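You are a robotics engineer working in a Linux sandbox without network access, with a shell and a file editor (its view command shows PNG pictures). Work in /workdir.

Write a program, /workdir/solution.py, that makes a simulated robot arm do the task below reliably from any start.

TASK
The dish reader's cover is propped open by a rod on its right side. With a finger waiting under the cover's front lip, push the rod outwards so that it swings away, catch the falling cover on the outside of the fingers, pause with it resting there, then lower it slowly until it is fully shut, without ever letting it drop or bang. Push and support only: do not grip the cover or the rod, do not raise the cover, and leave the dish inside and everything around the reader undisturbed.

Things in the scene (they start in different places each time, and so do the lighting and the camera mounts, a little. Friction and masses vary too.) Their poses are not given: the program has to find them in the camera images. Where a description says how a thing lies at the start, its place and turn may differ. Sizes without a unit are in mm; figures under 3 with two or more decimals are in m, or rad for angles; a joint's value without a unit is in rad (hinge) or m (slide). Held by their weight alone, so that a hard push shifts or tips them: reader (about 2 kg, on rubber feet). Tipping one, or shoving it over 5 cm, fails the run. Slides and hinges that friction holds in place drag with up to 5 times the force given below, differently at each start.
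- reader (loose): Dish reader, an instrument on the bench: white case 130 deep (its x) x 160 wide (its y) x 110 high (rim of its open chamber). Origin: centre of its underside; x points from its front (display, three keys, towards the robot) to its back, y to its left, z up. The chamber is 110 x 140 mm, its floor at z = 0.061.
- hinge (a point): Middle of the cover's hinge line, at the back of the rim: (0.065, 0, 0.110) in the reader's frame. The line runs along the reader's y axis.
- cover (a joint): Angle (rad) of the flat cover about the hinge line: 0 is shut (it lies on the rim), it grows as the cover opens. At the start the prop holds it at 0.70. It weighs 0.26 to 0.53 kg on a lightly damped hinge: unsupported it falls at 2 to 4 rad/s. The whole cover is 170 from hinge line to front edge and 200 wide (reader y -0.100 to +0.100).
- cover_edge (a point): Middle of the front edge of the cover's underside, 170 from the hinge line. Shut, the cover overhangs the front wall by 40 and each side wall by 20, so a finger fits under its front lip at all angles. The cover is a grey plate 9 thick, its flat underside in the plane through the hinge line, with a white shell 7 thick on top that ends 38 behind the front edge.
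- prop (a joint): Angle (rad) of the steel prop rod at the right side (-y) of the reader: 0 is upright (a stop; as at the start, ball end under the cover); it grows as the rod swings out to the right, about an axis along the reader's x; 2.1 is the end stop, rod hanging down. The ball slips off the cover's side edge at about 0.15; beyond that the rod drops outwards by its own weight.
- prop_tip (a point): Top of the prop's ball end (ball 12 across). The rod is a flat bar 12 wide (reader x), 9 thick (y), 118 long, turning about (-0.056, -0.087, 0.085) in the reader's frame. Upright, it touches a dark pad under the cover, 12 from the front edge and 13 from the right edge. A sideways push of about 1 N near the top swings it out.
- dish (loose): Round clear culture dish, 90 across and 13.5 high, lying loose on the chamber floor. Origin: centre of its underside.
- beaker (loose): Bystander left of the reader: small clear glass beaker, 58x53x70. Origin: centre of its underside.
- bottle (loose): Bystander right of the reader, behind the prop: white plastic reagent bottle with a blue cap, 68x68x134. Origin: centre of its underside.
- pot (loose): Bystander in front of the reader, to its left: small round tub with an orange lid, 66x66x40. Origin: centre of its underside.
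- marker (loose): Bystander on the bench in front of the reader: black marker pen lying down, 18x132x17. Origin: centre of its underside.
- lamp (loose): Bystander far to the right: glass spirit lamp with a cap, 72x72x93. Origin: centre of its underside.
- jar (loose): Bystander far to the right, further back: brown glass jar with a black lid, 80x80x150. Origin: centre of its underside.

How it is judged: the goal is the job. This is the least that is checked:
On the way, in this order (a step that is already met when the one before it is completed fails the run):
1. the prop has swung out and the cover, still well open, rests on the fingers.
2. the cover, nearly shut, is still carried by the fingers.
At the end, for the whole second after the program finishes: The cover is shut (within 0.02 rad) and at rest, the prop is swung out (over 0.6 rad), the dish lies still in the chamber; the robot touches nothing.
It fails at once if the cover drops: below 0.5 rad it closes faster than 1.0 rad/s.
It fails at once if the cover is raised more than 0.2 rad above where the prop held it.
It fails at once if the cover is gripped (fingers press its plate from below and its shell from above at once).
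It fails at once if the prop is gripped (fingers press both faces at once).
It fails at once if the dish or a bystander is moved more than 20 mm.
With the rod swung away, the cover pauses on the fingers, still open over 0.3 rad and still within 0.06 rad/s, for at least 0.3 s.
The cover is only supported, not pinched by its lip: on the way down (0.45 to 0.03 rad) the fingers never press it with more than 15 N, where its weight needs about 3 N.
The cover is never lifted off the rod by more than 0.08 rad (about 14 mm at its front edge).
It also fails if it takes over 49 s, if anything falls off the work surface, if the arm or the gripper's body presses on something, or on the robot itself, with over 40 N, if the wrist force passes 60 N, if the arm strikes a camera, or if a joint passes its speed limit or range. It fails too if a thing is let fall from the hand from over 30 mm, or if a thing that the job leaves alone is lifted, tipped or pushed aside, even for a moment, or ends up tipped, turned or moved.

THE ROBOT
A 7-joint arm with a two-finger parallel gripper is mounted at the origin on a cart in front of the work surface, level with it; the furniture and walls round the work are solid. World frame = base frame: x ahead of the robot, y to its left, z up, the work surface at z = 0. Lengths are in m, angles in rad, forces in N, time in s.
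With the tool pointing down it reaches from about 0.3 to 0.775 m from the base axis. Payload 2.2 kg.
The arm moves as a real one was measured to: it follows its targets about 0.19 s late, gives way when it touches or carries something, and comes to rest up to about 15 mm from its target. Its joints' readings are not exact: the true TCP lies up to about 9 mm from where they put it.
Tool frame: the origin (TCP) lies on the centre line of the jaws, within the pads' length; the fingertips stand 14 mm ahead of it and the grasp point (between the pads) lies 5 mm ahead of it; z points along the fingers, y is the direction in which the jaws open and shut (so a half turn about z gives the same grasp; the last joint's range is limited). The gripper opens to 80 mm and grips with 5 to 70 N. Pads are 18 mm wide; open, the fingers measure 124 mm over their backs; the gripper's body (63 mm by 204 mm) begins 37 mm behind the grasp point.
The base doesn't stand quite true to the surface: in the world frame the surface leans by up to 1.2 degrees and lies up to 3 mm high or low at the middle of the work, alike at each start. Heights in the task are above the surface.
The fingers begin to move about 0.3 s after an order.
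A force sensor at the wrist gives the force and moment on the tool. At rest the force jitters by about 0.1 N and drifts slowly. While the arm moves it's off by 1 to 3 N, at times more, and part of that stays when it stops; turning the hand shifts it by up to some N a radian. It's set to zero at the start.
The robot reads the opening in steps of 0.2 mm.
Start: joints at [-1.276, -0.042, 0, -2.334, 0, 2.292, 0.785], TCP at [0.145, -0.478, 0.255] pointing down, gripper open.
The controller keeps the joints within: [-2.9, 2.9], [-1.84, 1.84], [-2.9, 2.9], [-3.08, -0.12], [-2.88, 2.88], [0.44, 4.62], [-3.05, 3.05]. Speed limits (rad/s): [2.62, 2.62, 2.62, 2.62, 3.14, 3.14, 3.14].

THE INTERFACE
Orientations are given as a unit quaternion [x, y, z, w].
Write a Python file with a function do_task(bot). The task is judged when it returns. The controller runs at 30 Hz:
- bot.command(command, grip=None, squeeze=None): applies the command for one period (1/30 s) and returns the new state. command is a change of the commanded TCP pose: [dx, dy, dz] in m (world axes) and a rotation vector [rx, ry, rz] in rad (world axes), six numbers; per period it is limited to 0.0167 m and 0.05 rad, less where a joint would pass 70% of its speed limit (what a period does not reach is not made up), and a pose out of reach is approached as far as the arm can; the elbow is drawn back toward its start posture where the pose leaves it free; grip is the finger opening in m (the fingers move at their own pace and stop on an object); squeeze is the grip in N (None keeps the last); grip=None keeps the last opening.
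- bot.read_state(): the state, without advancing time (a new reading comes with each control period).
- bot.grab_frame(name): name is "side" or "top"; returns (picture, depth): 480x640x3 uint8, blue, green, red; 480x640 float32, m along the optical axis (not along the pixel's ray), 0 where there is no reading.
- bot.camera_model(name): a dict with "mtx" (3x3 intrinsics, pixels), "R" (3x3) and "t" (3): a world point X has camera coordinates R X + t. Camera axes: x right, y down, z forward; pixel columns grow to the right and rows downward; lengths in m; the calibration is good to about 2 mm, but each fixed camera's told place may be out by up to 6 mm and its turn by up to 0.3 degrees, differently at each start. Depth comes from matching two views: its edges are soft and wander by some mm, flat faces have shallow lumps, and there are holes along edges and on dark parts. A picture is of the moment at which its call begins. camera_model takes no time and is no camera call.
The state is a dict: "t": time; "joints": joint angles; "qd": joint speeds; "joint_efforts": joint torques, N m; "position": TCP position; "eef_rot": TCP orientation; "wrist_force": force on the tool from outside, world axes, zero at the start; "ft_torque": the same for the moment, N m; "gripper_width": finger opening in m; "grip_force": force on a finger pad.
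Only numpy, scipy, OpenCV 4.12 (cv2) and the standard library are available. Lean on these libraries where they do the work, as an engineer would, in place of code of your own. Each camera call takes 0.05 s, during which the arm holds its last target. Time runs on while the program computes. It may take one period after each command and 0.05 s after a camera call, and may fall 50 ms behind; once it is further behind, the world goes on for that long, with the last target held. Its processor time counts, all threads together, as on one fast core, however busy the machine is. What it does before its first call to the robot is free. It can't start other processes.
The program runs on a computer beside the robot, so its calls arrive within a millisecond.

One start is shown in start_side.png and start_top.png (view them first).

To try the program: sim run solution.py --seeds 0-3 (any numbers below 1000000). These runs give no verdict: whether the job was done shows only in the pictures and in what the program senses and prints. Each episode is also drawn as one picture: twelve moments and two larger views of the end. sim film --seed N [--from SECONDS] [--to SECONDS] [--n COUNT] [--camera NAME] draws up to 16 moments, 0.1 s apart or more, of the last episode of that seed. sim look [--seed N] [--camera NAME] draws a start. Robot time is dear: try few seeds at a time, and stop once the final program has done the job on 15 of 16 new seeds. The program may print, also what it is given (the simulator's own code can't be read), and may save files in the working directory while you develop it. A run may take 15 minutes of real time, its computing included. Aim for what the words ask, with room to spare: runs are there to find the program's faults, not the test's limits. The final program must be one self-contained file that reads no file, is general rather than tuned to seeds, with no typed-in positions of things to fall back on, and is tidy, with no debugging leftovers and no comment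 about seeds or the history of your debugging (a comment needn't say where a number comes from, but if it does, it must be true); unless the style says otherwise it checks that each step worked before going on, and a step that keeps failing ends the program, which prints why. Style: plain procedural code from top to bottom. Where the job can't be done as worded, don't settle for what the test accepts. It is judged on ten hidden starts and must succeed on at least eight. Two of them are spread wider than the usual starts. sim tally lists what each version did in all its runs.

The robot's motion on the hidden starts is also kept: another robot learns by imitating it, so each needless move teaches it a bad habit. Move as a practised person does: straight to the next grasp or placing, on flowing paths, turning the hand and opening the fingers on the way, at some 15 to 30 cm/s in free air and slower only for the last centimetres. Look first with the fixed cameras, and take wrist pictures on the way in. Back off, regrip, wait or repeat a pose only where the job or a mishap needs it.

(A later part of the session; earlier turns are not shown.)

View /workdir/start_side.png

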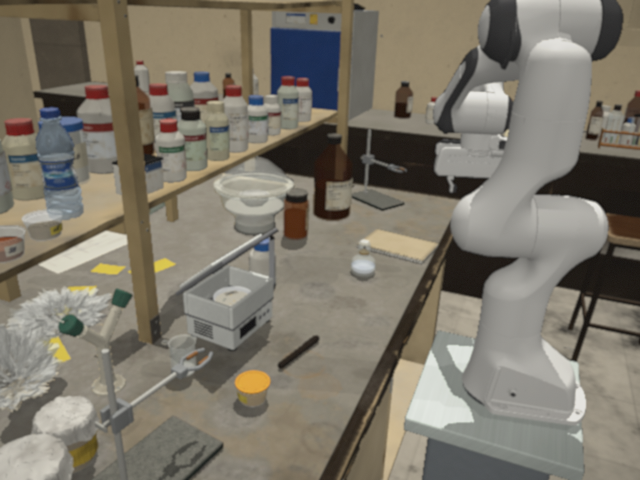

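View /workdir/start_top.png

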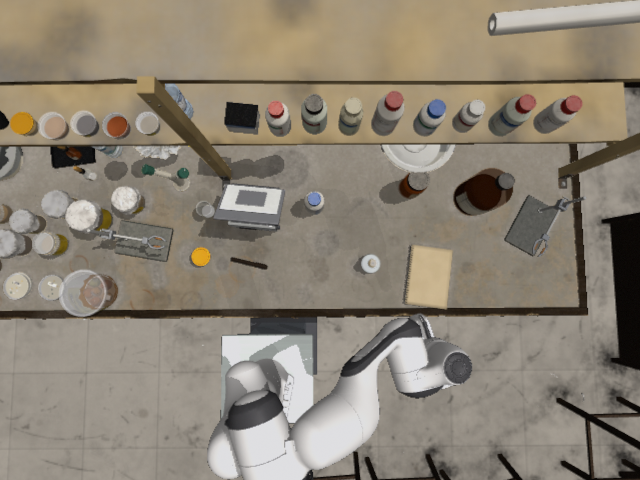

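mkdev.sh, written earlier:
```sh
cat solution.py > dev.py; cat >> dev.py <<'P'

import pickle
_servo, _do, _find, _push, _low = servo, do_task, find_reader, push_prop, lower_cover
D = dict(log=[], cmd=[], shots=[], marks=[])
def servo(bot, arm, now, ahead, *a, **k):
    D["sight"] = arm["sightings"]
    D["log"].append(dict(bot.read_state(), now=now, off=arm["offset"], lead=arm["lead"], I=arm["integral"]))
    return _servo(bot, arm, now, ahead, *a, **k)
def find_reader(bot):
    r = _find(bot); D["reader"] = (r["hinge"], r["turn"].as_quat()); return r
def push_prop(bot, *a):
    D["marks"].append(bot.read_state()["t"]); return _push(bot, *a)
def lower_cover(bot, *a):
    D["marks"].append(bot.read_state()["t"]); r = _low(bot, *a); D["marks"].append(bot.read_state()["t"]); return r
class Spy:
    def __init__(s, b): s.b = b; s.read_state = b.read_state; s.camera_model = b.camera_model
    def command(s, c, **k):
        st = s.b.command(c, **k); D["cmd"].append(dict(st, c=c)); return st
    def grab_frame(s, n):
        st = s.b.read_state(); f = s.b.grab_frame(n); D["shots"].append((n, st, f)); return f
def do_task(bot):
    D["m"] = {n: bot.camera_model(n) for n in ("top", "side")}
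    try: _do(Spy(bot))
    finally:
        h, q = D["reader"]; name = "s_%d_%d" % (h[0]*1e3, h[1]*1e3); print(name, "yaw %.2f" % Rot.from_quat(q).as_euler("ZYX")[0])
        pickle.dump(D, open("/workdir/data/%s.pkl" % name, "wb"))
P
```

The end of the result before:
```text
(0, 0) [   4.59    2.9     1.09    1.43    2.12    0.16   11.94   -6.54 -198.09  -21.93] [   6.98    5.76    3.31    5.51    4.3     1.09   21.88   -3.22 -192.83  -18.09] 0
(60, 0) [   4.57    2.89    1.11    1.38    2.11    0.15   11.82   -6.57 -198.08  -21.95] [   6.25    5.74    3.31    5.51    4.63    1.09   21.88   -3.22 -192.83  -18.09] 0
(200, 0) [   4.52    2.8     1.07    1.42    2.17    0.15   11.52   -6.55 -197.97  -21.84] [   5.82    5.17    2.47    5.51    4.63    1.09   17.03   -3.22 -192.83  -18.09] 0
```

```bash
cd /workdir; rm solution_try.py tplan2.py; sed -n '1,55p;175,460p' solution.py; awk 'length>120' solution.py
```

```bash
cd /workdir; sed -i 's/\.665/.672/g' summ.py; sh mkdev.sh; sim run dev.py --seeds 100-107 | grep -v -e drawn -e printed; python3 summ.py 8
```

```text
"""Shut the dish reader's cover: slide the closed fingers under its lip beside the prop, open them
to push the prop out, let the cover rest on them, and lower it along its arc.

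Positions of things are kept in the world as the top camera sees it. The hand is measured with
the same camera, so that the camera's and the arm's errors both cancel.
A waypoint is the TCP's x, y, z, the hand's yaw, and its pitch below the horizontal.
"""
import itertools

import cv2
import numpy as np
from scipy import ndimage
from scipy.interpolate import BSpline, PchipInterpolator
from scipy.optimize import least_squares
from scipy.spatial.transform import Rotation as Rot

X, Y, Z = np.eye(3)

# The reader. Its frame here has the origin in the middle of the hinge line.
PROPPED = 0.70
HINGE_HEIGHT = 0.110
COVER_LENGTH = 0.170

# The job.
PITCH = 0.62            # the fingers point this far below the horizontal
BESIDE_PROP = -0.055    # reader y of the hand
UNDER_LIP = 0.026       # length of finger under the cover at the catch
UNDER_LIP_SHUT = 0.018  # and at the end: easing out on the way down keeps the lip from wedging
GAP = 0.004             # from the waiting fingers up to the cover
PUSH_OPENING = 0.070
PAST_SHUT = -0.06       # the fingers follow the cover's arc to this angle, to come free of it
SEEN_SHUT = 0.05        # a shut cover reads less than this in the lumpy depth

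# The hand.
FINGERTIP = 0.014
FINGER_HALF_WIDTH = 0.008

# The arm.
PERIOD = 1 / 30
LAG = 0.22
LINKS = [(0, 0.333, 0), (0, 0, -1), (0, 0.316, 1), (0.0825, 0, 1),
         (-0.0825, 0.384, -1), (0, 0, 1), (0.088, 0, 1)]    # a, d, quarter turns of twist
TOOL_LENGTH = 0.2056
LOW = np.array([-2.9, -1.84, -2.9, -3.08, -2.88, 0.44, -3.05])
HIGH = np.array([2.9, 1.84, 2.9, -0.12, 2.88, 4.62, 3.05])
POSTURE_PULL = np.array([0, 0.33, 0.59, 3.36, 0.78, 0.88, 0.05])    # 1/s, toward the start posture
EXTRA_LAG = np.array([0, 0.03, 0, 0.07, -0.02, -0.02, -0.01])       # s, each joint's beyond LAG
STICTION = 0.9 * np.array([0.012, 0.02, 0.011, 0.005, 0.021, 0.021, 0.024])    # rad a joint trails by


class Failure(Exception):
    """A step did not work."""


# ---------------------------------------------------------------- seeing
    return expected


def prop_is_out(view, reader):
    """Whether the depth shows the rod hanging at its end stop, as far as the hand does not hide it."""
    rod = [-0.121, -0.087, -0.025] + Rot.from_euler("x", 2.1).apply(grid([-4, 0, 4], 0, np.linspace(65, 108, 14)))
    rod = reader["hinge"] + reader["turn"].apply(rod)
    above = seen_at(view, rod)[:, 2] - rod[:, 2]
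    return np.sum(np.abs(above) < 0.014) >= max(4, 0.3 * np.sum(above < 0.04))


def measure_hand(bot, arm):
    """Update where the camera sees the hand, compared with the joint readings."""
    state = bot.read_state()
    view = take_picture(bot)
    seen, _, match = fit_model(view, HAND, state["position"] + arm["seen_offset"],
                               Rot.from_quat(state["eef_rot"]), (0.018, 0.006), False)
    offset = seen - state["position"]
    if match > 0.6 and np.linalg.norm(offset) < 0.03:
        arm["sightings"].append(offset)
        arm["seen_offset"] = np.mean(arm["sightings"][-2:], axis=0)


# ---------------------------------------------------------------- planning

def kinematics(joints):
    """TCP positions, rotation matrices and Jacobians for rows of joint angles."""
    count = len(joints)
    position, turn = np.zeros((count, 3)), np.tile(np.eye(3), (count, 1, 1))
    pivots, axes = [], []
    for (a, d, twist), c, s in zip(LINKS, np.cos(joints.T), np.sin(joints.T)):
        flat, one = 1 - abs(twist), np.ones(count)
        position = position + turn @ [a, -d * twist, d * flat]
        turn = turn @ np.stack([c, -s, 0 * one, s * flat, c * flat, -twist * one,
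                                s * twist, c * twist, flat * one], 1).reshape(-1, 3, 3)
        pivots.append(position)
        axes.append(turn[:, :, 2])
    position = position + TOOL_LENGTH * axes[-1]
    pivots, axes = np.stack(pivots, 1), np.stack(axes, 1)
    jacobian = np.concatenate([np.cross(axes, position[:, None] - pivots), axes], 2).swapaxes(1, 2)
    return position, turn @ Rot.from_euler("z", -np.pi / 4).as_matrix(), jacobian


def posture_pull(joints, start_joints):
    """Joint speeds the controller asks for on its own: toward the start posture and off the limits."""
    near_low, near_high = (np.maximum(0, 1 - room / 0.31) ** 1.34 for room in (joints - LOW, HIGH - joints))
    return POSTURE_PULL * (start_joints - joints) + 5.9 * (near_low - near_high)


def joint_change(jacobian, twist, pull):
    """How the controller shares a change of pose among the joints, following `pull` where it is free to."""
    transposed = jacobian.swapaxes(1, 2)
    left = twist[..., None] - jacobian @ pull[..., None]
    return pull + (transposed @ np.linalg.solve(jacobian @ transposed + 2e-5 * np.eye(6), left))[..., 0]


def hand_turn(waypoints):
    yaw, pitch = waypoints[..., 3], waypoints[..., 4]
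    return Rot.from_euler("ZYX", np.stack([yaw, pitch - np.pi / 2, np.full_like(yaw, np.pi)], -1))


def support(reader, angle, side=BESIDE_PROP):
    """The waypoint at which the fingers carry the cover at the given angle."""
    lip = COVER_LENGTH * np.array([-np.cos(angle), 0, np.sin(angle)]) + side * Y
    under = np.interp(angle, [PAST_SHUT, PITCH], [UNDER_LIP_SHUT, UNDER_LIP])
    # Close to the base the hand steepens on the way down, which keeps the wrist off its limit.
    steeper = np.interp(np.hypot(*reader["hinge"][:2]), [0.56, 0.63], [0.08, 0])
    pitch = PITCH + np.interp(angle, [PAST_SHUT, PITCH], [steeper, 0])
    below = FINGER_HALF_WIDTH + under * max(0, np.tan(angle - pitch))
    tcp = lip + Rot.from_euler("y", pitch).apply([under - FINGERTIP, 0, -below])
    yaw, tilt, _ = reader["turn"].as_euler("ZYX")
    return np.r_[reader["hinge"] + reader["turn"].apply(tcp), yaw, pitch + tilt]


def about_base(waypoint):
    """Distance from the base, bearing, height, yaw relative to the bearing, and pitch."""
    x, y, z, yaw, pitch = waypoint
    return np.array([np.hypot(x, y), np.arctan2(y, x), z, yaw - np.arctan2(y, x), pitch])


def approach_paths(start, reader, goal):
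    """A family of smooth paths that end by sliding under the lip: [step, path, waypoint]."""
    back, up, dip = np.r_[reader["turn"].apply(-X), 0, 0], np.eye(5)[2], np.eye(5)[4]
    usual = goal + 0.04 * back + 0.007 * up + 0.06 * dip
    steep = goal + 0.035 * back + 0.3 * dip    # leaves the elbow room when the reader is close
    endings = [(usual + behind * back + above * up, usual)
               for behind, above in ((0.07, 0.02), (0.04, 0.05), (0.01, 0.07), (0.04, 0.09), (0, 0.11))]
    endings += [(steep + behind * back + above * up + 0.25 * dip, steep)
                for behind, above in ((0.02, 0.02), (0.02, 0.06), (0.01, 0.11))]
    first = about_base(start)
    controls = []
    for midway, (last, before_lip), yawing, pitching in itertools.product(
            (0.43, 0.47, 0.51), endings,
            ((0, 0, 0.6), (0, 0, 1), (0, 0.4, 1), (0.25, 0.65, 1)),
            ((0.1, 0.25, 0.5), (0.2, 0.5, 0.8), (0.3, 0.7, 1), (0.6, 1, 1))):
        last = about_base(last)
        middle = first + (last - first) * np.array([[0, 0, 0], [0.25, 0.65, 1], [0.4, 0.9, 1], yawing, pitching]).T
        middle[:, 0] = (first[0] + midway) / 2, midway, last[0]
        controls.append(np.vstack([first, middle, about_base(before_lip), about_base(goal)]))
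    knots = np.r_[0, 0, 0, np.linspace(0, 1, 4), 1, 1, 1]
    distance, bearing, z, yaw, pitch = BSpline(knots, np.stack(controls, 1), 3)(np.linspace(0, 1, 50)).T
    return np.array([distance * np.cos(bearing), distance * np.sin(bearing), z, bearing + yaw, pitch]).T


def clearance(reader, positions, turns):
    """Distance from the hand to the propped cover and the rod, for rows of hand poses."""
    outline = np.vstack([grid([-15, 15], np.linspace(-100, 100, 7), -32), grid([-9, 9], [-15, 15], 14)])
    points = (outline @ turns.swapaxes(1, 2) + (positions - reader["hinge"])[:, None]) @ reader["turn"].as_matrix()
    on_cover = points @ Rot.from_euler("y", PROPPED).as_matrix()
    to_cover = on_cover - np.clip(on_cover, [-COVER_LENGTH, -0.1, 0], [0, 0.1, 0.009])
    to_rod = points - np.clip(points, [-0.127, -0.092, -0.03], [-0.115, -0.082, 0.1])
    return np.minimum(np.linalg.norm(to_cover, axis=2), np.linalg.norm(to_rod, axis=2)).min(1)


def plan_approach(state, reader, goal):
    """Times and waypoints of the quickest path that keeps clear of the reader and the joint limits.

    The elbow's posture depends on the path taken, so the controller is simulated along each one,
    twice: with the hand turned a little to either side, as tracking errors may turn it.
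    """
    heading = Rot.from_quat(state["eef_rot"]).apply(X)
    paths = approach_paths(np.r_[state["position"], np.arctan2(heading[1], heading[0]), np.pi / 2], reader, goal)
    steps = np.linalg.norm(np.diff(paths[..., :3], axis=0), axis=2)
    to_go = np.cumsum(steps[::-1], axis=0)[::-1]
    durations = steps / np.minimum(0.28, 0.014 + 1.4 * (to_go - steps / 2))
    joints = np.tile(state["joints"], (2 * paths.shape[1], 1))
    travel, cramp = np.zeros((2, len(joints)))
    crowding = np.zeros(paths.shape[1])

    def worse(values):
        return values.reshape(2, -1).max(0)

    for i, waypoints in enumerate(paths[1:]):
        askew = np.array([0, 0, 0, min(0.02, 0.002 * i), 0])
        targets = np.vstack([waypoints + askew, waypoints - askew])
        before, turns = joints, hand_turn(targets).as_matrix()
        for _ in range(2):
            position, turn, jacobian = kinematics(joints)
            miss = np.c_[targets[:, :3] - position, np.cross(turn, turns, axis=1).sum(2) / 2]
            pull = posture_pull(joints, state["joints"]) * np.tile(np.minimum(durations[i], 0.25) / 2, 2)[:, None]
            joints = joints + joint_change(jacobian, miss, pull)
        moved = np.abs(joints - before)
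        durations[i] = np.maximum(durations[i], worse(moved.max(1)) / np.minimum(1.2, 0.3 + 8 * to_go[i]))
        travel += moved.sum(1)
        cramp = np.maximum(cramp, 0.08 - np.minimum(joints - LOW, HIGH - joints).min(1))
        room = clearance(reader, waypoints[:, :3], turns[:len(waypoints)])
        crowding = np.maximum(crowding, np.minimum(0.035, 0.3 * (to_go[i] - steps[i])) - room)
    unsettled = moved.max(1) / np.tile(durations[-1], 2)
    hides_hand = np.abs(joints[:, 4]) > 1.1    # the wrist has rolled over the hand
    best = np.argmin(durations.sum(0) + 5 * to_go[0] + 400 * crowding
                     + worse(0.3 * travel + 3 * unsettled + 60 * cramp + 20 * hides_hand))
    if crowding[best] > 0.015 or worse(cramp)[best] > 0.2:
        raise Failure("the arm has no clear path to the cover's lip")
    return np.r_[0, np.cumsum(durations[:, best])], paths[:, best]


def trajectory(times, waypoints, ease=0.5):
    """A function of time through the waypoints, smoothed to start and stop gently, and its duration."""
    ticks = np.arange(-ease / 2, times[-1] + ease / 2 + PERIOD, PERIOD)
    samples = PchipInterpolator(times, waypoints)(np.clip(ticks, 0, times[-1]))
    samples = ndimage.uniform_filter1d(samples, int(ease / PERIOD) | 1, axis=0, mode="nearest")
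    curve, duration = PchipInterpolator(ticks - ticks[0], samples), ticks[-1] - ticks[0]
    return (lambda t: curve(np.clip(t, 0, duration))), duration


# ---------------------------------------------------------------- moving

def difference(position, turn, from_position, from_turn):
    return np.r_[position - from_position, (turn * from_turn.inv()).as_rotvec()]


def servo(bot, arm, now, ahead, grip=None):
    """One period of holding the hand on waypoint `now`, which will be at `ahead` one lag later."""
    state = bot.read_state()
    if np.linalg.norm(state["wrist_force"]) > 12:
        raise Failure("the hand has run into something")
    arm["offset"] = arm["offset"] + np.clip(arm["seen_offset"] - arm["offset"], -0.0005, 0.0005)
    turn_now, turn_ahead = hand_turn(now), hand_turn(ahead)
    error = difference(now[:3] - arm["offset"], turn_now, state["position"], Rot.from_quat(state["eef_rot"]))
    velocity = difference(ahead[:3], turn_ahead, now[:3], turn_now) / LAG
    arm["error"] = np.linalg.norm(error[:3] + arm["offset"] - arm["seen_offset"])

    # Each joint trails its target by its stiction, so the target leads by as much.
    jacobian = kinematics(state["joints"][None])[2]
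    pull = posture_pull(state["joints"], arm["start_joints"])
    joint_speed = joint_change(jacobian, (velocity + 0.5 * error)[None], pull[None])[0]
    eagerness = np.clip(400 * np.abs(joint_speed), 3, 15)
    arm["lead"] = np.clip(arm["lead"] + eagerness * joint_speed * PERIOD, -STICTION, STICTION)
    limit = np.repeat([0.015, 0.04], 3)
    arm["integral"] = arm["integral"] + 1.5 * np.clip(error, -limit, limit) * PERIOD
    correction = jacobian[0] @ (arm["lead"] + EXTRA_LAG * joint_speed) + arm["integral"] + 0.6 * error

    step = difference(ahead[:3] - arm["offset"] + correction[:3], Rot.from_rotvec(correction[3:]) * turn_ahead,
                      arm["position"], arm["turn"])
    if arm.pop("rested", False):    # take up from the present target without a jolt
        arm["integral"], step = arm["integral"] - step, np.zeros(6)
    step /= max(1, np.linalg.norm(step[:3]) / 0.012, np.linalg.norm(step[3:]) / 0.04)
    arm["position"], arm["turn"] = arm["position"] + step[:3], Rot.from_rotvec(step[3:]) * arm["turn"]
    return bot.command(step, grip=grip)


def follow(bot, arm, path, start, stop, grip=None):
    """Follow a trajectory from one of its times to another."""
    for t in np.arange(start, stop, PERIOD):
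        servo(bot, arm, path(t), path(t + LAG), grip)


def rest(bot, arm, seconds):
    """Leave the arm's target as it is."""
    for _ in np.arange(0, seconds, PERIOD):
        bot.command(np.zeros(6))
    arm["rested"] = True


def move(bot, arm, start, end, seconds):
    path, duration = trajectory(np.array([0, seconds]), np.array([start, end]), ease=0.3)
    follow(bot, arm, path, -LAG, duration)


# ---------------------------------------------------------------- the job

def reach_under_lip(bot, arm, reader, waiting):
    """Swing in with the fingers closing, sight the hand on the way, and slide under the lip.

    The pace drops if a joint gets fast or if the hand is off its path this close to the cover.
    """
    path, duration = trajectory(*plan_approach(bot.read_state(), reader, waiting))
    state = bot.read_state()
    clock, ordered = [state["t"]], [0.0]    # when each time of the path was given to the arm
    looks = [0.105, 0.06, 0.035]
    pace, distance = 1.0, np.inf
    while ordered[-1] < duration or arm["error"] > 0.0035:
        if looks and distance < looks[0]:
            looks.pop(0)
            measure_hand(bot, arm)
            if not looks and not arm["sightings"]:
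                raise Failure("the top camera does not find the hand")
        state = bot.read_state()
        if state["t"] > clock[0] + duration + 10:
            raise Failure("the hand does not settle under the lip")
        wanted = min(2 - arm["error"] / (0.003 + 0.1 * distance), 3.4 - np.abs(state["qd"]).max() / 0.55)
        pace += 0.15 * (np.clip(wanted, 0.15, 1) - pace)
        ordered.append(ordered[-1] + pace * (state["t"] - clock[-1]))
        clock.append(state["t"])
        now = path(np.interp(state["t"] - LAG, clock, ordered))
        distance = np.linalg.norm(now[:3] - waiting[:3])
        servo(bot, arm, now, path(ordered[-1]), grip=0.0)


def push_prop(bot, arm, reader, angle):
    """Open the fingers against the rod and pause with the cover on them. Returns the hand's reader y."""
    side, opening = BESIDE_PROP, PUSH_OPENING
    for attempt in range(3):
        if attempt:
            move(bot, arm, support(reader, angle, side), support(reader, angle, side - 0.006), 0.4)
            side, opening = side - 0.006, 0.080
        waypoint = support(reader, angle, side)
        follow(bot, arm, lambda t: waypoint, 0, 0.5, opening)
        rest(bot, arm, 1.2)
        view = take_picture(bot)
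        sunk = reader["seen_propped"] - cover_angle(view, reader, angle)
        if sunk > 0.2:
            raise Failure("the cover is not resting on the fingers")
        if sunk > 0.035 or prop_is_out(view, reader):
            return side
    raise Failure("the prop does not swing out")


def lower_cover(bot, arm, reader, angle, side):
    """Follow the lip's arc down, slowly at the end, until the cover lies on the rim."""
    for end in PAST_SHUT - np.array([0, 0.04, 0.08]):
        angles = np.linspace(angle, end, 40)
        speeds = np.clip(0.04 + 1.3 * angles[1:], 0.08, 0.25)
        waypoints = np.array([support(reader, a, side) for a in angles])
        sag = bot.read_state()["position"] + arm["offset"] - waypoints[0, :3]
        waypoints[:, :3] += np.outer(np.linspace(1, 0, len(angles)), sag)
        path, duration = trajectory(np.r_[0, np.cumsum(-np.diff(angles) / speeds)], waypoints)
        follow(bot, arm, path, -LAG, duration - LAG)
        if cover_angle(take_picture(bot), reader, 0) < SEEN_SHUT:
            return
        angle = end
    raise Failure("the cover does not shut")


def withdraw(bot, arm, reader):
    """Draw the fingers back and a little down. Without the servo's lead they cannot jump up to the lip."""
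```

```text
seed 100: ran (13.54 s, 0.33 s of it while the program computed)
  peaks (forces smoothed over 0.04 s; joint_speed as a share of its limit): {'wrist_N': 2.07, 'joint_speed': 0.3}
    The cover is shut and the prop is out.
    s_601_-57 yaw -0.24
seed 101: ran (12.87 s, 0.33 s of it while the program computed)
  peaks (forces smoothed over 0.04 s; joint_speed as a share of its limit): {'wrist_N': 2.03, 'joint_speed': 0.39}
    The cover is shut and the prop is out.
    s_637_-258 yaw -0.47
seed 102: ran (13.35 s, 0.33 s of it while the program computed)
  peaks (forces smoothed over 0.04 s; joint_speed as a share of its limit): {'wrist_N': 1.41, 'joint_speed': 0.32}
    Stopped: the last look does not show the cover shut and the prop out
    s_697_-26 yaw -0.29
seed 103: ran (13.2 s, 0.35 s of it while the program computed)
  peaks (forces smoothed over 0.04 s; joint_speed as a share of its limit): {'wrist_N': 1.75, 'joint_speed': 0.38}
    The cover is shut and the prop is out.
    s_592_-66 yaw 0.08
seed 104: ran (13.13 s, 0.25 s of it while the program computed)
  peaks (forces smoothed over 0.04 s; joint_speed as a share of its limit): {'wrist_N': 1.9, 'joint_speed': 0.37}
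    The cover is shut and the prop is out.
    s_632_-89 yaw -0.43
seed 105: ran (13.37 s, 0.26 s of it while the program computed)
  peaks (forces smoothed over 0.04 s; joint_speed as a share of its limit): {'wrist_N': 2.1, 'joint_speed': 0.36}
    The cover is shut and the prop is out.
    s_666_66 yaw -0.15
seed 106: ran (13.22 s, 0.28 s of it while the program computed)
  peaks (forces smoothed over 0.04 s; joint_speed as a share of its limit): {'wrist_N': 1.88, 'joint_speed': 0.43}
    The cover is shut and the prop is out.
    s_655_-127 yaw 0.11
seed 107: ran (13.42 s, 0.27 s of it while the program computed)
  peaks (forces smoothed over 0.04 s; joint_speed as a share of its limit): {'wrist_N': 1.25, 'joint_speed': 0.39}
    The cover is shut and the prop is out.
    s_683_-196 yaw -0.29
8 run
s_592_-66 r 0.53 az -0.13 rel 0.21 [ 4.6  6.3 11.1] sight [[-1.1, 9.5, -6.7], [-0.9, 10.1, -7.6], [-0.5, 10.3, -5.1]]
    drop 0.056 (a0 0.709) shut 0.002 tries 1 nearerr 6.7 pause err [-0.9 -1.7 -3.6] pause v 0.3 load [-0.8 -0.2 -1. ] rise 0.0 vmax 52 land z -7.5 (end -19.9) v 9 Fmax 1.9 moved [-0.7 -0.3  1.4] -0.004 lim 0.10
s_697_-26 r 0.64 az -0.01 rel -0.28 [ 4.8  6.5 11.3] sight [[3.7, 3.8, 3.0], [3.6, 3.9, 2.3], [3.7, 3.9, 3.7]]
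    drop 0.043 (a0 0.664) shut 0.013 tries 1 nearerr 3.7 pause err [-0.5  1.7 -3.7] pause v 0.2 load [-1.   0.5 -1.1] rise 0.0 vmax 49 land z -11.0 (end -18.0) v 8 Fmax 1.7 moved [-0.4  0.   0.3] -0.005 lim 0.12
s_637_-258 r 0.62 az -0.38 rel -0.09 [ 4.3  6.1 10.8] sight [[-2.2, -2.3, -6.3], [-2.2, -2.2, -6.0], [-1.9, -2.3, -6.5]]
    drop 0.038 (a0 0.688) shut 0.015 tries 1 nearerr 5.8 pause err [-0.8  2.1 -2.6] pause v 0.6 load [-0.9  0.5 -1.2] rise 0.0 vmax 40 land z -9.0 (end -17.6) v 0 Fmax 2.7 moved [-0.6 -0.1  1.5] -0.000 lim 0.13
s_601_-57 r 0.54 az -0.08 rel -0.16 [ 4.9  6.7 11.4] sight [[-2.5, -9.3, -9.5], [-3.4, -8.3, -5.6], [-4.5, -8.5, -4.0]]
    drop 0.051 (a0 0.687) shut 0.013 tries 1 nearerr 5.8 pause err [-0.1  1.9 -1.1] pause v 0.1 load [-1.2  1.1 -0.9] rise 0.0 vmax 41 land z -8.3 (end -17.8) v 3 Fmax 2.2 moved [-0.8  0.   0.8] -0.003 lim 0.08
s_632_-89 r 0.58 az -0.11 rel -0.33 [ 4.6  6.3 11.1] sight [[-7.9, -0.2, 0.0], [-8.3, -0.4, 2.0], [-8.7, -0.0, 1.0]]
    drop 0.027 (a0 0.686) shut 0.001 tries 1 nearerr 7.6 pause err [ 1.   1.9 -1.8] pause v 1.6 load [-1.5  0.8 -0.7] rise 0.1 vmax 44 land z -11.2 (end -18.0) v 7 Fmax 2.2 moved [-0.3 -0.   0.1] -0.005 lim 0.10
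s_655_-127 r 0.61 az -0.22 rel 0.33 [ 4.7  6.4 11.1] sight [[-2.8, -5.1, -10.8], [-2.6, -5.6, -11.6], [-2.0, -4.8, -11.2]]
    drop 0.062 (a0 0.717) shut 0.041 tries 1 nearerr 4.5 pause err [-1.1 -2.3 -2.7] pause v 0.6 load [-0.5 -0.8 -0.9] rise 0.1 vmax 52 land z -5.4 (end -19.1) v 14 Fmax 2.2 moved [-1.4 -0.3  2.9] -0.002 lim 0.12
s_666_66 r 0.61 az 0.13 rel -0.28 [ 4.8  6.6 11.3] sight [[3.6, 9.8, -9.5], [3.7, 10.3, -6.8], [3.7, 10.1, -7.6]]
    drop 0.052 (a0 0.682) shut 0.028 tries 1 nearerr 5.5 pause err [-0.8 -0.1 -3.1] pause v 0.2 load [-1.4 -0.  -0.9] rise 0.0 vmax 48 land z -8.1 (end -17.8) v 1 Fmax 3.1 moved [-1.   0.   2.2] 0.001 lim 0.09
s_683_-196 r 0.65 az -0.28 rel -0.01 [ 4.9  6.6 11.3] sight [[-1.5, -4.9, -6.8], [-1.0, -4.9, -6.2], [-1.0, -4.7, -5.1]]
    drop 0.049 (a0 0.708) shut 0.011 tries 1 nearerr 8.4 pause err [-0.6  0.1 -1.9] pause v 0.5 load [-0.6  0.  -0.5] rise 0.0 vmax 40 land z -7.4 (end -18.0) v 7 Fmax 1.5 moved [-0.7  0.3  0.7] -0.000 lim 0.13
```

```bash
cd /workdir && cat solution.py && cat an14.py an12.py && ls pics | tail -30
```

```text
"""Shut the dish reader's cover: slide the closed fingers under its lip beside the prop, open them
to push the prop out, let the cover rest on them, and lower it along its arc.

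Positions of things are kept in the world as the top camera sees it. The hand is measured with
the same camera, so that the camera's and the arm's errors both cancel.
A waypoint is the TCP's x, y, z, the hand's yaw, and its pitch below the horizontal.
"""
import itertools

import cv2
import numpy as np
from scipy import ndimage
from scipy.interpolate import BSpline, PchipInterpolator
from scipy.optimize import least_squares
from scipy.spatial.transform import Rotation as Rot

X, Y, Z = np.eye(3)

# The reader. Its frame here has the origin in the middle of the hinge line.
PROPPED = 0.70
HINGE_HEIGHT = 0.110
COVER_LENGTH = 0.170

# The job.
PITCH = 0.62            # the fingers point this far below the horizontal
BESIDE_PROP = -0.055    # reader y of the hand
UNDER_LIP = 0.026       # length of finger under the cover at the catch
UNDER_LIP_SHUT = 0.018  # and at the end: easing out on the way down keeps the lip from wedging
GAP = 0.004             # from the waiting fingers up to the cover
PUSH_OPENING = 0.070
PAST_SHUT = -0.06       # the fingers follow the cover's arc to this angle, to come free of it
SEEN_SHUT = 0.05        # a shut cover reads less than this in the lumpy depth

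# The hand.
FINGERTIP = 0.014
FINGER_HALF_WIDTH = 0.008

# The arm.
PERIOD = 1 / 30
LAG = 0.22
LINKS = [(0, 0.333, 0), (0, 0, -1), (0, 0.316, 1), (0.0825, 0, 1),
         (-0.0825, 0.384, -1), (0, 0, 1), (0.088, 0, 1)]    # a, d, quarter turns of twist
TOOL_LENGTH = 0.2056
LOW = np.array([-2.9, -1.84, -2.9, -3.08, -2.88, 0.44, -3.05])
HIGH = np.array([2.9, 1.84, 2.9, -0.12, 2.88, 4.62, 3.05])
POSTURE_PULL = np.array([0, 0.33, 0.59, 3.36, 0.78, 0.88, 0.05])    # 1/s, toward the start posture
EXTRA_LAG = np.array([0, 0.03, 0, 0.07, -0.02, -0.02, -0.01])       # s, each joint's beyond LAG
STICTION = 0.9 * np.array([0.012, 0.02, 0.011, 0.005, 0.021, 0.021, 0.024])    # rad a joint trails by


class Failure(Exception):
    """A step did not work."""


# ---------------------------------------------------------------- seeing

def grid(xs, ys, zs):
    """All combinations of the coordinates (mm), as points in m."""
    return np.stack(np.meshgrid(xs, ys, zs), -1).reshape(-1, 3) / 1000


def edge(points, along, to_dark):
    return np.hstack([points, np.tile(np.r_[along, to_dark], (len(points), 1))])


# A model is a flat face, matched in the depth, and bright-to-dark edges, matched in the picture.
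COVER = dict(
    face=grid(np.linspace(-110, -38, 20), np.linspace(-70, 70, 44), 16), normal=Z,
    edges=np.vstack([edge(grid(-132, np.linspace(-80, 80, 30), 9), Y, -X),
                     edge(grid(np.linspace(-120, -25, 14), 90, 12.5), X, Y),
                     edge(grid(np.linspace(-120, -25, 14), -90, 12.5), X, -Y),
                     edge(grid(np.linspace(-95, -45, 8), 45, 16), X, -Y),
                     edge(grid(np.linspace(-95, -45, 8), -45, 16), X, Y)]))
HAND_WINGS = np.r_[np.linspace(-82, -40, 15), np.linspace(40, 82, 15)]
HAND = dict(
    face=grid(15, HAND_WINGS, np.linspace(-84, -60, 8)), normal=X,
    edges=np.vstack([edge(grid(13, HAND_WINGS, -33), Y, Z),
                     edge(grid(0, 99, np.linspace(-62, -42, 8)), Z, Y),
                     edge(grid(0, -99, np.linspace(-62, -42, 8)), Z, -Y)]))


def take_picture(bot):
    picture, depth = bot.grab_frame("top")
    grey = cv2.cvtColor(picture, cv2.COLOR_BGR2GRAY).astype(np.float32)
    return dict(bot.camera_model("top"), grey=grey, depth=depth)


def project(view, points):
    """Rows and columns of world points."""
    uvw = (points @ view["R"].T + view["t"]) @ view["mtx"].T
    return np.clip(uvw[..., 1] / uvw[..., 2], 0, 479), np.clip(uvw[..., 0] / uvw[..., 2], 0, 639)


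def back_project(view, rows, cols):
    """World points seen at whole pixels, NaN where the depth has no reading."""
    depth = view["depth"][rows, cols]
    rays = np.stack([cols, rows, np.ones_like(rows)], -1) @ np.linalg.inv(view["mtx"]).T
    points = (rays * depth[..., None] - view["t"]) @ view["R"]
    points[depth == 0] = np.nan
    return points


def seen_at(view, points):
    """What the camera sees in the directions of the given points."""
    return back_project(view, *np.rint(project(view, points)).astype(int))


def fit_model(view, model, origin, turn, windows, free_yaw):
    """Move a model onto the picture. Returns its origin, its turn and the share that matches."""
    eye = -view["R"].T @ view["t"]
    for window in windows:
        points, along, to_dark = (turn.apply(part) for part in np.split(model["edges"], 3, axis=1))
        offsets = np.arange(-window, window, 0.0005)
        lines = origin + points[:, None] + offsets[:, None] * to_dark[:, None]
        profiles = ndimage.map_coordinates(view["grey"], project(view, lines), order=1)
        fall = -ndimage.gaussian_filter1d(profiles, 3, order=1)
        crisp = fall.max(1) > 1.0
        across = np.cross(along, origin + points - eye)
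        across /= np.linalg.norm(across, axis=1, keepdims=True)
        edge_miss = offsets[fall.argmax(1)] * (across * to_dark).sum(1)

        face, normal = origin + turn.apply(model["face"]), turn.apply(model["normal"])
        face_miss = (seen_at(view, face) - face) @ normal
        close = np.abs(face_miss) < 0.03

        edge_rows = np.c_[across, free_yaw * np.cross(points, across)[:, 2]][crisp]
        face_rows = np.tile(np.r_[normal, 0], (close.sum(), 1))
        rows = np.vstack([edge_rows / 0.001, face_rows / 0.004, np.eye(4)])
        miss = np.r_[edge_miss[crisp] / 0.001, face_miss[close] / 0.004, np.zeros(4)]
        fit = least_squares(lambda x: rows @ x - miss, np.zeros(4), lambda x: rows,
                            loss="soft_l1", max_nfev=12)
        origin, turn = origin + fit.x[:3], Rot.from_rotvec(fit.x[3] * Z) * turn
    good_edges, good_face = np.split(np.abs(fit.fun[:-4]) < 2, [crisp.sum()])
    return origin, turn, min(good_edges.sum() / len(crisp), good_face.sum() / len(close))


def find_reader(bot):
    """The middle of the hinge line and the reader's turn, from the sloping top of its cover."""
    for _ in range(3):
        view = take_picture(bot)
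        points = back_project(view, *np.mgrid[:480:2, :640:2])
        x, y, z = np.moveaxis(points, -1, 0)
        in_reach = (x > 0.28) & (x < 0.8) & (np.abs(y) < 0.45)
        bench = points[in_reach & (np.abs(z) < 0.025)][::3]
        rows = np.c_[bench[:, :2], np.ones(len(bench))]
        plane = least_squares(lambda c: rows @ c - bench[:, 2], np.zeros(3), lambda c: rows,
                              loss="cauchy", f_scale=0.004).x
        lean = Rot.from_rotvec([plane[1], -plane[0], 0])
        height = z - plane[0] * x - plane[1] * y - plane[2]
        labels, _ = ndimage.label(in_reach & (height > 0.135) & (height < 0.24))
        for label in 1 + np.argsort(-np.bincount(labels.ravel())[1:])[:3]:
            blob = points[labels == label]
            centre = blob.mean(0)
            slope = np.linalg.lstsq(blob[:, :2] - centre[:2], blob[:, 2] - centre[2], rcond=None)[0]
            turn = lean * Rot.from_euler("ZY", [np.arctan2(-slope[1], -slope[0]), PROPPED])
            hinge = centre - turn.apply([-0.106, 0.003, 0.011])
            hinge, turn, match = fit_model(view, COVER, hinge, turn, (0.016, 0.008, 0.005), True)
            too_high = hinge[2] - plane @ [hinge[0], hinge[1], 1] - HINGE_HEIGHT
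            if match > 0.6 and abs(too_high) < 0.012:
                # The bench gives the height more exactly than the depth on the sloping cover does.
                ray = centre + view["R"].T @ view["t"]
                hinge -= ray * too_high / ray[2]
                reader = dict(hinge=hinge, turn=turn * Rot.from_euler("y", -PROPPED))
                return dict(reader, seen_propped=cover_angle(view, reader, PROPPED))
    raise Failure("no propped-open cover found in the top picture")


def cover_angle(view, reader, expected):
    """The cover's angle, from the depth on the front part of its shell."""
    shell = grid(np.linspace(-114, -80, 10), np.linspace(-65, 65, 40), 16)
    for _ in range(2):
        turn = reader["turn"] * Rot.from_euler("y", expected)
        seen = turn.inv().apply(seen_at(view, reader["hinge"] + turn.apply(shell)) - reader["hinge"])
        expected += np.nanmedian((seen[:, 2] - 0.016) / -seen[:, 0])
    return expected


def prop_is_out(view, reader):
    """Whether the depth shows the rod hanging at its end stop, as far as the hand does not hide it."""
    rod = [-0.121, -0.087, -0.025] + Rot.from_euler("x", 2.1).apply(grid([-4, 0, 4], 0, np.linspace(65, 108, 14)))
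    rod = reader["hinge"] + reader["turn"].apply(rod)
    above = seen_at(view, rod)[:, 2] - rod[:, 2]
    return np.sum(np.abs(above) < 0.014) >= max(4, 0.3 * np.sum(above < 0.04))


def measure_hand(bot, arm):
    """Update where the camera sees the hand, compared with the joint readings."""
    state = bot.read_state()
    view = take_picture(bot)
    seen, _, match = fit_model(view, HAND, state["position"] + arm["seen_offset"],
                               Rot.from_quat(state["eef_rot"]), (0.018, 0.006), False)
    offset = seen - state["position"]
    if match > 0.6 and np.linalg.norm(offset) < 0.03:
        arm["sightings"].append(offset)
        arm["seen_offset"] = np.mean(arm["sightings"][-2:], axis=0)


# ---------------------------------------------------------------- planning

def kinematics(joints):
    """TCP positions, rotation matrices and Jacobians for rows of joint angles."""
    count = len(joints)
    position, turn = np.zeros((count, 3)), np.tile(np.eye(3), (count, 1, 1))
    pivots, axes = [], []
    for (a, d, twist), c, s in zip(LINKS, np.cos(joints.T), np.sin(joints.T)):
        flat, one = 1 - abs(twist), np.ones(count)
        position = position + turn @ [a, -d * twist, d * flat]
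        turn = turn @ np.stack([c, -s, 0 * one, s * flat, c * flat, -twist * one,
                                s * twist, c * twist, flat * one], 1).reshape(-1, 3, 3)
        pivots.append(position)
        axes.append(turn[:, :, 2])
    position = position + TOOL_LENGTH * axes[-1]
    pivots, axes = np.stack(pivots, 1), np.stack(axes, 1)
    jacobian = np.concatenate([np.cross(axes, position[:, None] - pivots), axes], 2).swapaxes(1, 2)
    return position, turn @ Rot.from_euler("z", -np.pi / 4).as_matrix(), jacobian


def posture_pull(joints, start_joints):
    """Joint speeds the controller asks for on its own: toward the start posture and off the limits."""
    near_low, near_high = (np.maximum(0, 1 - room / 0.31) ** 1.34 for room in (joints - LOW, HIGH - joints))
    return POSTURE_PULL * (start_joints - joints) + 5.9 * (near_low - near_high)


def joint_change(jacobian, twist, pull):
    """How the controller shares a change of pose among the joints, following `pull` where it is free to."""
    transposed = jacobian.swapaxes(1, 2)
    left = twist[..., None] - jacobian @ pull[..., None]
    return pull + (transposed @ np.linalg.solve(jacobian @ transposed + 2e-5 * np.eye(6), left))[..., 0]


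def hand_turn(waypoints):
    yaw, pitch = waypoints[..., 3], waypoints[..., 4]
    return Rot.from_euler("ZYX", np.stack([yaw, pitch - np.pi / 2, np.full_like(yaw, np.pi)], -1))


def support(reader, angle, side=BESIDE_PROP):
    """The waypoint at which the fingers carry the cover at the given angle."""
    lip = COVER_LENGTH * np.array([-np.cos(angle), 0, np.sin(angle)]) + side * Y
    under = np.interp(angle, [PAST_SHUT, PITCH], [UNDER_LIP_SHUT, UNDER_LIP])
    # Close to the base the hand steepens on the way down, which keeps the wrist off its limit.
    steeper = np.interp(np.hypot(*reader["hinge"][:2]), [0.56, 0.63], [0.08, 0])
    pitch = PITCH + np.interp(angle, [PAST_SHUT, PITCH], [steeper, 0])
    below = FINGER_HALF_WIDTH + under * max(0, np.tan(angle - pitch))
    tcp = lip + Rot.from_euler("y", pitch).apply([under - FINGERTIP, 0, -below])
    yaw, tilt, _ = reader["turn"].as_euler("ZYX")
    return np.r_[reader["hinge"] + reader["turn"].apply(tcp), yaw, pitch + tilt]


def about_base(waypoint):
    """Distance from the base, bearing, height, yaw relative to the bearing, and pitch."""
    x, y, z, yaw, pitch = waypoint
    return np.array([np.hypot(x, y), np.arctan2(y, x), z, yaw - np.arctan2(y, x), pitch])


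def approach_paths(start, reader, goal):
    """A family of smooth paths that end by sliding under the lip: [step, path, waypoint]."""
    back, up, dip = np.r_[reader["turn"].apply(-X), 0, 0], np.eye(5)[2], np.eye(5)[4]
    usual = goal + 0.04 * back + 0.007 * up + 0.06 * dip
    steep = goal + 0.035 * back + 0.3 * dip    # leaves the elbow room when the reader is close
    endings = [(usual + behind * back + above * up, usual)
               for behind, above in ((0.07, 0.02), (0.04, 0.05), (0.01, 0.07), (0.04, 0.09), (0, 0.11))]
    endings += [(steep + behind * back + above * up + 0.25 * dip, steep)
                for behind, above in ((0.02, 0.02), (0.02, 0.06), (0.01, 0.11))]
    first = about_base(start)
    controls = []
    for midway, (last, before_lip), yawing, pitching in itertools.product(
            (0.43, 0.47, 0.51), endings,
            ((0, 0, 0.6), (0, 0, 1), (0, 0.4, 1), (0.25, 0.65, 1)),
            ((0.1, 0.25, 0.5), (0.2, 0.5, 0.8), (0.3, 0.7, 1), (0.6, 1, 1))):
        last = about_base(last)
        middle = first + (last - first) * np.array([[0, 0, 0], [0.25, 0.65, 1], [0.4, 0.9, 1], yawing, pitching]).T
        middle[:, 0] = (first[0] + midway) / 2, midway, last[0]
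        controls.append(np.vstack([first, middle, about_base(before_lip), about_base(goal)]))
    knots = np.r_[0, 0, 0, np.linspace(0, 1, 4), 1, 1, 1]
    distance, bearing, z, yaw, pitch = BSpline(knots, np.stack(controls, 1), 3)(np.linspace(0, 1, 50)).T
    return np.array([distance * np.cos(bearing), distance * np.sin(bearing), z, bearing + yaw, pitch]).T


def clearance(reader, positions, turns):
    """Distance from the hand to the propped cover and the rod, for rows of hand poses."""
    outline = np.vstack([grid([-15, 15], np.linspace(-100, 100, 7), -32), grid([-9, 9], [-15, 15], 14)])
    points = (outline @ turns.swapaxes(1, 2) + (positions - reader["hinge"])[:, None]) @ reader["turn"].as_matrix()
    on_cover = points @ Rot.from_euler("y", PROPPED).as_matrix()
    to_cover = on_cover - np.clip(on_cover, [-COVER_LENGTH, -0.1, 0], [0, 0.1, 0.009])
    to_rod = points - np.clip(points, [-0.127, -0.092, -0.03], [-0.115, -0.082, 0.1])
    return np.minimum(np.linalg.norm(to_cover, axis=2), np.linalg.norm(to_rod, axis=2)).min(1)


def plan_approach(state, reader, goal):
    """Times and waypoints of the quickest path that keeps clear of the reader and the joint limits.

    The elbow's posture depends on the path taken, so the controller is simulated along each one,
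    twice: with the hand turned a little to either side, as tracking errors may turn it.
    """
    heading = Rot.from_quat(state["eef_rot"]).apply(X)
    paths = approach_paths(np.r_[state["position"], np.arctan2(heading[1], heading[0]), np.pi / 2], reader, goal)
    steps = np.linalg.norm(np.diff(paths[..., :3], axis=0), axis=2)
    to_go = np.cumsum(steps[::-1], axis=0)[::-1]
    durations = steps / np.minimum(0.28, 0.014 + 1.4 * (to_go - steps / 2))
    joints = np.tile(state["joints"], (2 * paths.shape[1], 1))
    travel, cramp = np.zeros((2, len(joints)))
    crowding = np.zeros(paths.shape[1])

    def worse(values):
        return values.reshape(2, -1).max(0)

    for i, waypoints in enumerate(paths[1:]):
        askew = np.array([0, 0, 0, min(0.02, 0.002 * i), 0])
        targets = np.vstack([waypoints + askew, waypoints - askew])
        before, turns = joints, hand_turn(targets).as_matrix()
        for _ in range(2):
            position, turn, jacobian = kinematics(joints)
            miss = np.c_[targets[:, :3] - position, np.cross(turn, turns, axis=1).sum(2) / 2]
            pull = posture_pull(joints, state["joints"]) * np.tile(np.minimum(durations[i], 0.25) / 2, 2)[:, None]
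            joints = joints + joint_change(jacobian, miss, pull)
        moved = np.abs(joints - before)
        durations[i] = np.maximum(durations[i], worse(moved.max(1)) / np.minimum(1.2, 0.3 + 8 * to_go[i]))
        travel += moved.sum(1)
        cramp = np.maximum(cramp, 0.08 - np.minimum(joints - LOW, HIGH - joints).min(1))
        room = clearance(reader, waypoints[:, :3], turns[:len(waypoints)])
        crowding = np.maximum(crowding, np.minimum(0.035, 0.3 * (to_go[i] - steps[i])) - room)
    unsettled = moved.max(1) / np.tile(durations[-1], 2)
    hides_hand = np.abs(joints[:, 4]) > 1.1    # the wrist has rolled over the hand
    best = np.argmin(durations.sum(0) + 5 * to_go[0] + 400 * crowding
                     + worse(0.3 * travel + 3 * unsettled + 60 * cramp + 20 * hides_hand))
    if crowding[best] > 0.015 or worse(cramp)[best] > 0.2:
        raise Failure("the arm has no clear path to the cover's lip")
    return np.r_[0, np.cumsum(durations[:, best])], paths[:, best]


def trajectory(times, waypoints, ease=0.5):
    """A function of time through the waypoints, smoothed to start and stop gently, and its duration."""
    ticks = np.arange(-ease / 2, times[-1] + ease / 2 + PERIOD, PERIOD)
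    samples = PchipInterpolator(times, waypoints)(np.clip(ticks, 0, times[-1]))
    samples = ndimage.uniform_filter1d(samples, int(ease / PERIOD) | 1, axis=0, mode="nearest")
    curve, duration = PchipInterpolator(ticks - ticks[0], samples), ticks[-1] - ticks[0]
    return (lambda t: curve(np.clip(t, 0, duration))), duration


# ---------------------------------------------------------------- moving

def difference(position, turn, from_position, from_turn):
    return np.r_[position - from_position, (turn * from_turn.inv()).as_rotvec()]


def servo(bot, arm, now, ahead, grip=None):
    """One period of holding the hand on waypoint `now`, which will be at `ahead` one lag later."""
    state = bot.read_state()
    if np.linalg.norm(state["wrist_force"]) > 12:
        raise Failure("the hand has run into something")
    arm["offset"] = arm["offset"] + np.clip(arm["seen_offset"] - arm["offset"], -0.0005, 0.0005)
    turn_now, turn_ahead = hand_turn(now), hand_turn(ahead)
    error = difference(now[:3] - arm["offset"], turn_now, state["position"], Rot.from_quat(state["eef_rot"]))
    velocity = difference(ahead[:3], turn_ahead, now[:3], turn_now) / LAG
    arm["error"] = np.linalg.norm(error[:3] + arm["offset"] - arm["seen_offset"])

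    # Each joint trails its target by its stiction, so the target leads by as much.
    jacobian = kinematics(state["joints"][None])[2]
    pull = posture_pull(state["joints"], arm["start_joints"])
    joint_speed = joint_change(jacobian, (velocity + 0.5 * error)[None], pull[None])[0]
    eagerness = np.clip(400 * np.abs(joint_speed), 3, 15)
    arm["lead"] = np.clip(arm["lead"] + eagerness * joint_speed * PERIOD, -STICTION, STICTION)
    limit = np.repeat([0.015, 0.04], 3)
    arm["integral"] = arm["integral"] + 1.5 * np.clip(error, -limit, limit) * PERIOD
    correction = jacobian[0] @ (arm["lead"] + EXTRA_LAG * joint_speed) + arm["integral"] + 0.6 * error

    step = difference(ahead[:3] - arm["offset"] + correction[:3], Rot.from_rotvec(correction[3:]) * turn_ahead,
                      arm["position"], arm["turn"])
    if arm.pop("rested", False):    # take up from the present target without a jolt
        arm["integral"], step = arm["integral"] - step, np.zeros(6)
    step /= max(1, np.linalg.norm(step[:3]) / 0.012, np.linalg.norm(step[3:]) / 0.04)
    arm["position"], arm["turn"] = arm["position"] + step[:3], Rot.from_rotvec(step[3:]) * arm["turn"]
    return bot.command(step, grip=grip)


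def follow(bot, arm, path, start, stop, grip=None):
    """Follow a trajectory from one of its times to another."""
    for t in np.arange(start, stop, PERIOD):
        servo(bot, arm, path(t), path(t + LAG), grip)


def rest(bot, arm, seconds):
    """Leave the arm's target as it is."""
    for _ in np.arange(0, seconds, PERIOD):
        bot.command(np.zeros(6))
    arm["rested"] = True


def move(bot, arm, start, end, seconds):
    path, duration = trajectory(np.array([0, seconds]), np.array([start, end]), ease=0.3)
    follow(bot, arm, path, -LAG, duration)


# ---------------------------------------------------------------- the job

def reach_under_lip(bot, arm, reader, waiting):
    """Swing in with the fingers closing, sight the hand on the way, and slide under the lip.

    The pace drops if a joint gets fast or if the hand is off its path this close to the cover.
    """
    path, duration = trajectory(*plan_approach(bot.read_state(), reader, waiting))
    state = bot.read_state()
    clock, ordered = [state["t"]], [0.0]    # when each time of the path was given to the arm
    looks = [0.105, 0.06, 0.035]
    pace, distance = 1.0, np.inf
    while ordered[-1] < duration or arm["error"] > 0.0035:
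        if looks and distance < looks[0]:
            looks.pop(0)
            measure_hand(bot, arm)
            if not looks and not arm["sightings"]:
                raise Failure("the top camera does not find the hand")
        state = bot.read_state()
        if state["t"] > clock[0] + duration + 10:
            raise Failure("the hand does not settle under the lip")
        wanted = min(2 - arm["error"] / (0.003 + 0.1 * distance), 3.4 - np.abs(state["qd"]).max() / 0.55)
        pace += 0.15 * (np.clip(wanted, 0.15, 1) - pace)
        ordered.append(ordered[-1] + pace * (state["t"] - clock[-1]))
        clock.append(state["t"])
        now = path(np.interp(state["t"] - LAG, clock, ordered))
        distance = np.linalg.norm(now[:3] - waiting[:3])
        servo(bot, arm, now, path(ordered[-1]), grip=0.0)


def push_prop(bot, arm, reader, angle):
    """Open the fingers against the rod and pause with the cover on them. Returns the hand's reader y."""
    side, opening = BESIDE_PROP, PUSH_OPENING
    for attempt in range(3):
        if attempt:
            move(bot, arm, support(reader, angle, side), support(reader, angle, side - 0.006), 0.4)
            side, opening = side - 0.006, 0.080
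        waypoint = support(reader, angle, side)
        follow(bot, arm, lambda t: waypoint, 0, 0.5, opening)
        rest(bot, arm, 1.2)
        view = take_picture(bot)
        sunk = reader["seen_propped"] - cover_angle(view, reader, angle)
        if sunk > 0.2:
            raise Failure("the cover is not resting on the fingers")
        if sunk > 0.035 or prop_is_out(view, reader):
            return side
    raise Failure("the prop does not swing out")


def lower_cover(bot, arm, reader, angle, side):
    """Follow the lip's arc down, slowly at the end, until the cover lies on the rim."""
    for end in PAST_SHUT - np.array([0, 0.04, 0.08]):
        angles = np.linspace(angle, end, 40)
        speeds = np.clip(0.04 + 1.3 * angles[1:], 0.08, 0.25)
        waypoints = np.array([support(reader, a, side) for a in angles])
        sag = bot.read_state()["position"] + arm["offset"] - waypoints[0, :3]
        waypoints[:, :3] += np.outer(np.linspace(1, 0, len(angles)), sag)
        path, duration = trajectory(np.r_[0, np.cumsum(-np.diff(angles) / speeds)], waypoints)
        follow(bot, arm, path, -LAG, duration - LAG)
        if cover_angle(take_picture(bot), reader, 0) < SEEN_SHUT:
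            return
        angle = end
    raise Failure("the cover does not shut")


def withdraw(bot, arm, reader):
    """Draw the fingers back and a little down. Without the servo's lead they cannot jump up to the lip."""
    for share in np.diff((1 - np.cos(np.linspace(0, np.pi, 16))) / 2):
        bot.command(np.r_[reader["turn"].apply([-0.032, 0, -0.003]) * share, 0, 0, 0])
    rest(bot, arm, LAG)


def do_task(bot):
    state = bot.read_state()
    arm = dict(position=state["position"], turn=Rot.from_quat(state["eef_rot"]), start_joints=state["joints"],
               lead=np.zeros(7), integral=np.zeros(6), error=0.0,
               offset=np.zeros(3), seen_offset=np.zeros(3), sightings=[])
    caught = PROPPED - GAP / (COVER_LENGTH - UNDER_LIP)
    try:
        reader = find_reader(bot)
        reach_under_lip(bot, arm, reader, support(reader, caught))
        side = push_prop(bot, arm, reader, caught)
        lower_cover(bot, arm, reader, caught, side)
        withdraw(bot, arm, reader)
        view = take_picture(bot)
        if cover_angle(view, reader, 0) > SEEN_SHUT or not prop_is_out(view, reader):
            raise Failure("the last look does not show the cover shut and the prop out")
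        print("The cover is shut and the prop is out.")
    except Failure as failure:
        print("Stopped:", failure)
import pickle,solution as S,cv2,numpy as np,glob
from scipy.spatial.transform import Rotation as Rot
np.set_printoptions(precision=3,suppress=True,linewidth=170)
for f in glob.glob("data/s_*"):
    D=pickle.load(open(f,"rb"));h,q=D["reader"];rd=dict(hinge=h,turn=Rot.from_quat(q))
    V=[dict(D["m"]["top"],grey=0,depth=s[2][1]) for s in D["shots"]]
    print(f,np.array([S.cover_angle(v,rd,.7) for v in V[:5]]),[int(S.prop_is_out(v,rd)) for v in V])
import pickle,sys,solution as S,cv2,numpy as np,glob
from scipy.spatial.transform import Rotation as Rot
np.set_printoptions(precision=0,suppress=True,linewidth=170)
for f in ("data/s_702_-123.pkl",):
    D=pickle.load(open(f,"rb"));h,q=D["reader"];T=Rot.from_quat(q)
    mk=lambda f:dict(D["m"]["top"],grey=cv2.cvtColor(f[0],cv2.COLOR_BGR2GRAY).astype(np.float32),depth=f[1])
    for k in (3,4,5):
        v=mk(D["shots"][k][2]);r=np.linspace(.04,.125,12);print(f,k)
        for dx in (-.009,-.004,0,.004,.009):
            P=np.c_[0*r-.121+dx,-.087-r*np.sin(2.1),-.025+r*np.cos(2.1)];print((T.inv().apply(S.seen_at(v,h+T.apply(P))-h)[:,2]+.11)*1e3)
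film_23_1.png
film_26_14.png
film_26_15.png
film_26_16.png
film_30_13.png
film_30_14.png
film_30_15.png
film_30_16.png
film_36_10.png
film_36_11.png
film_36_12.png
film_36_7.png
film_36_8.png
film_36_9.png
film_38_11.png
film_38_7.png
film_46_100.png
film_46_101.png
film_46_102.png
film_46_103.png
film_46_104.png
film_46_105.png
film_46_106.png
film_46_107.png
film_8_0.png
film_8_1.png
```

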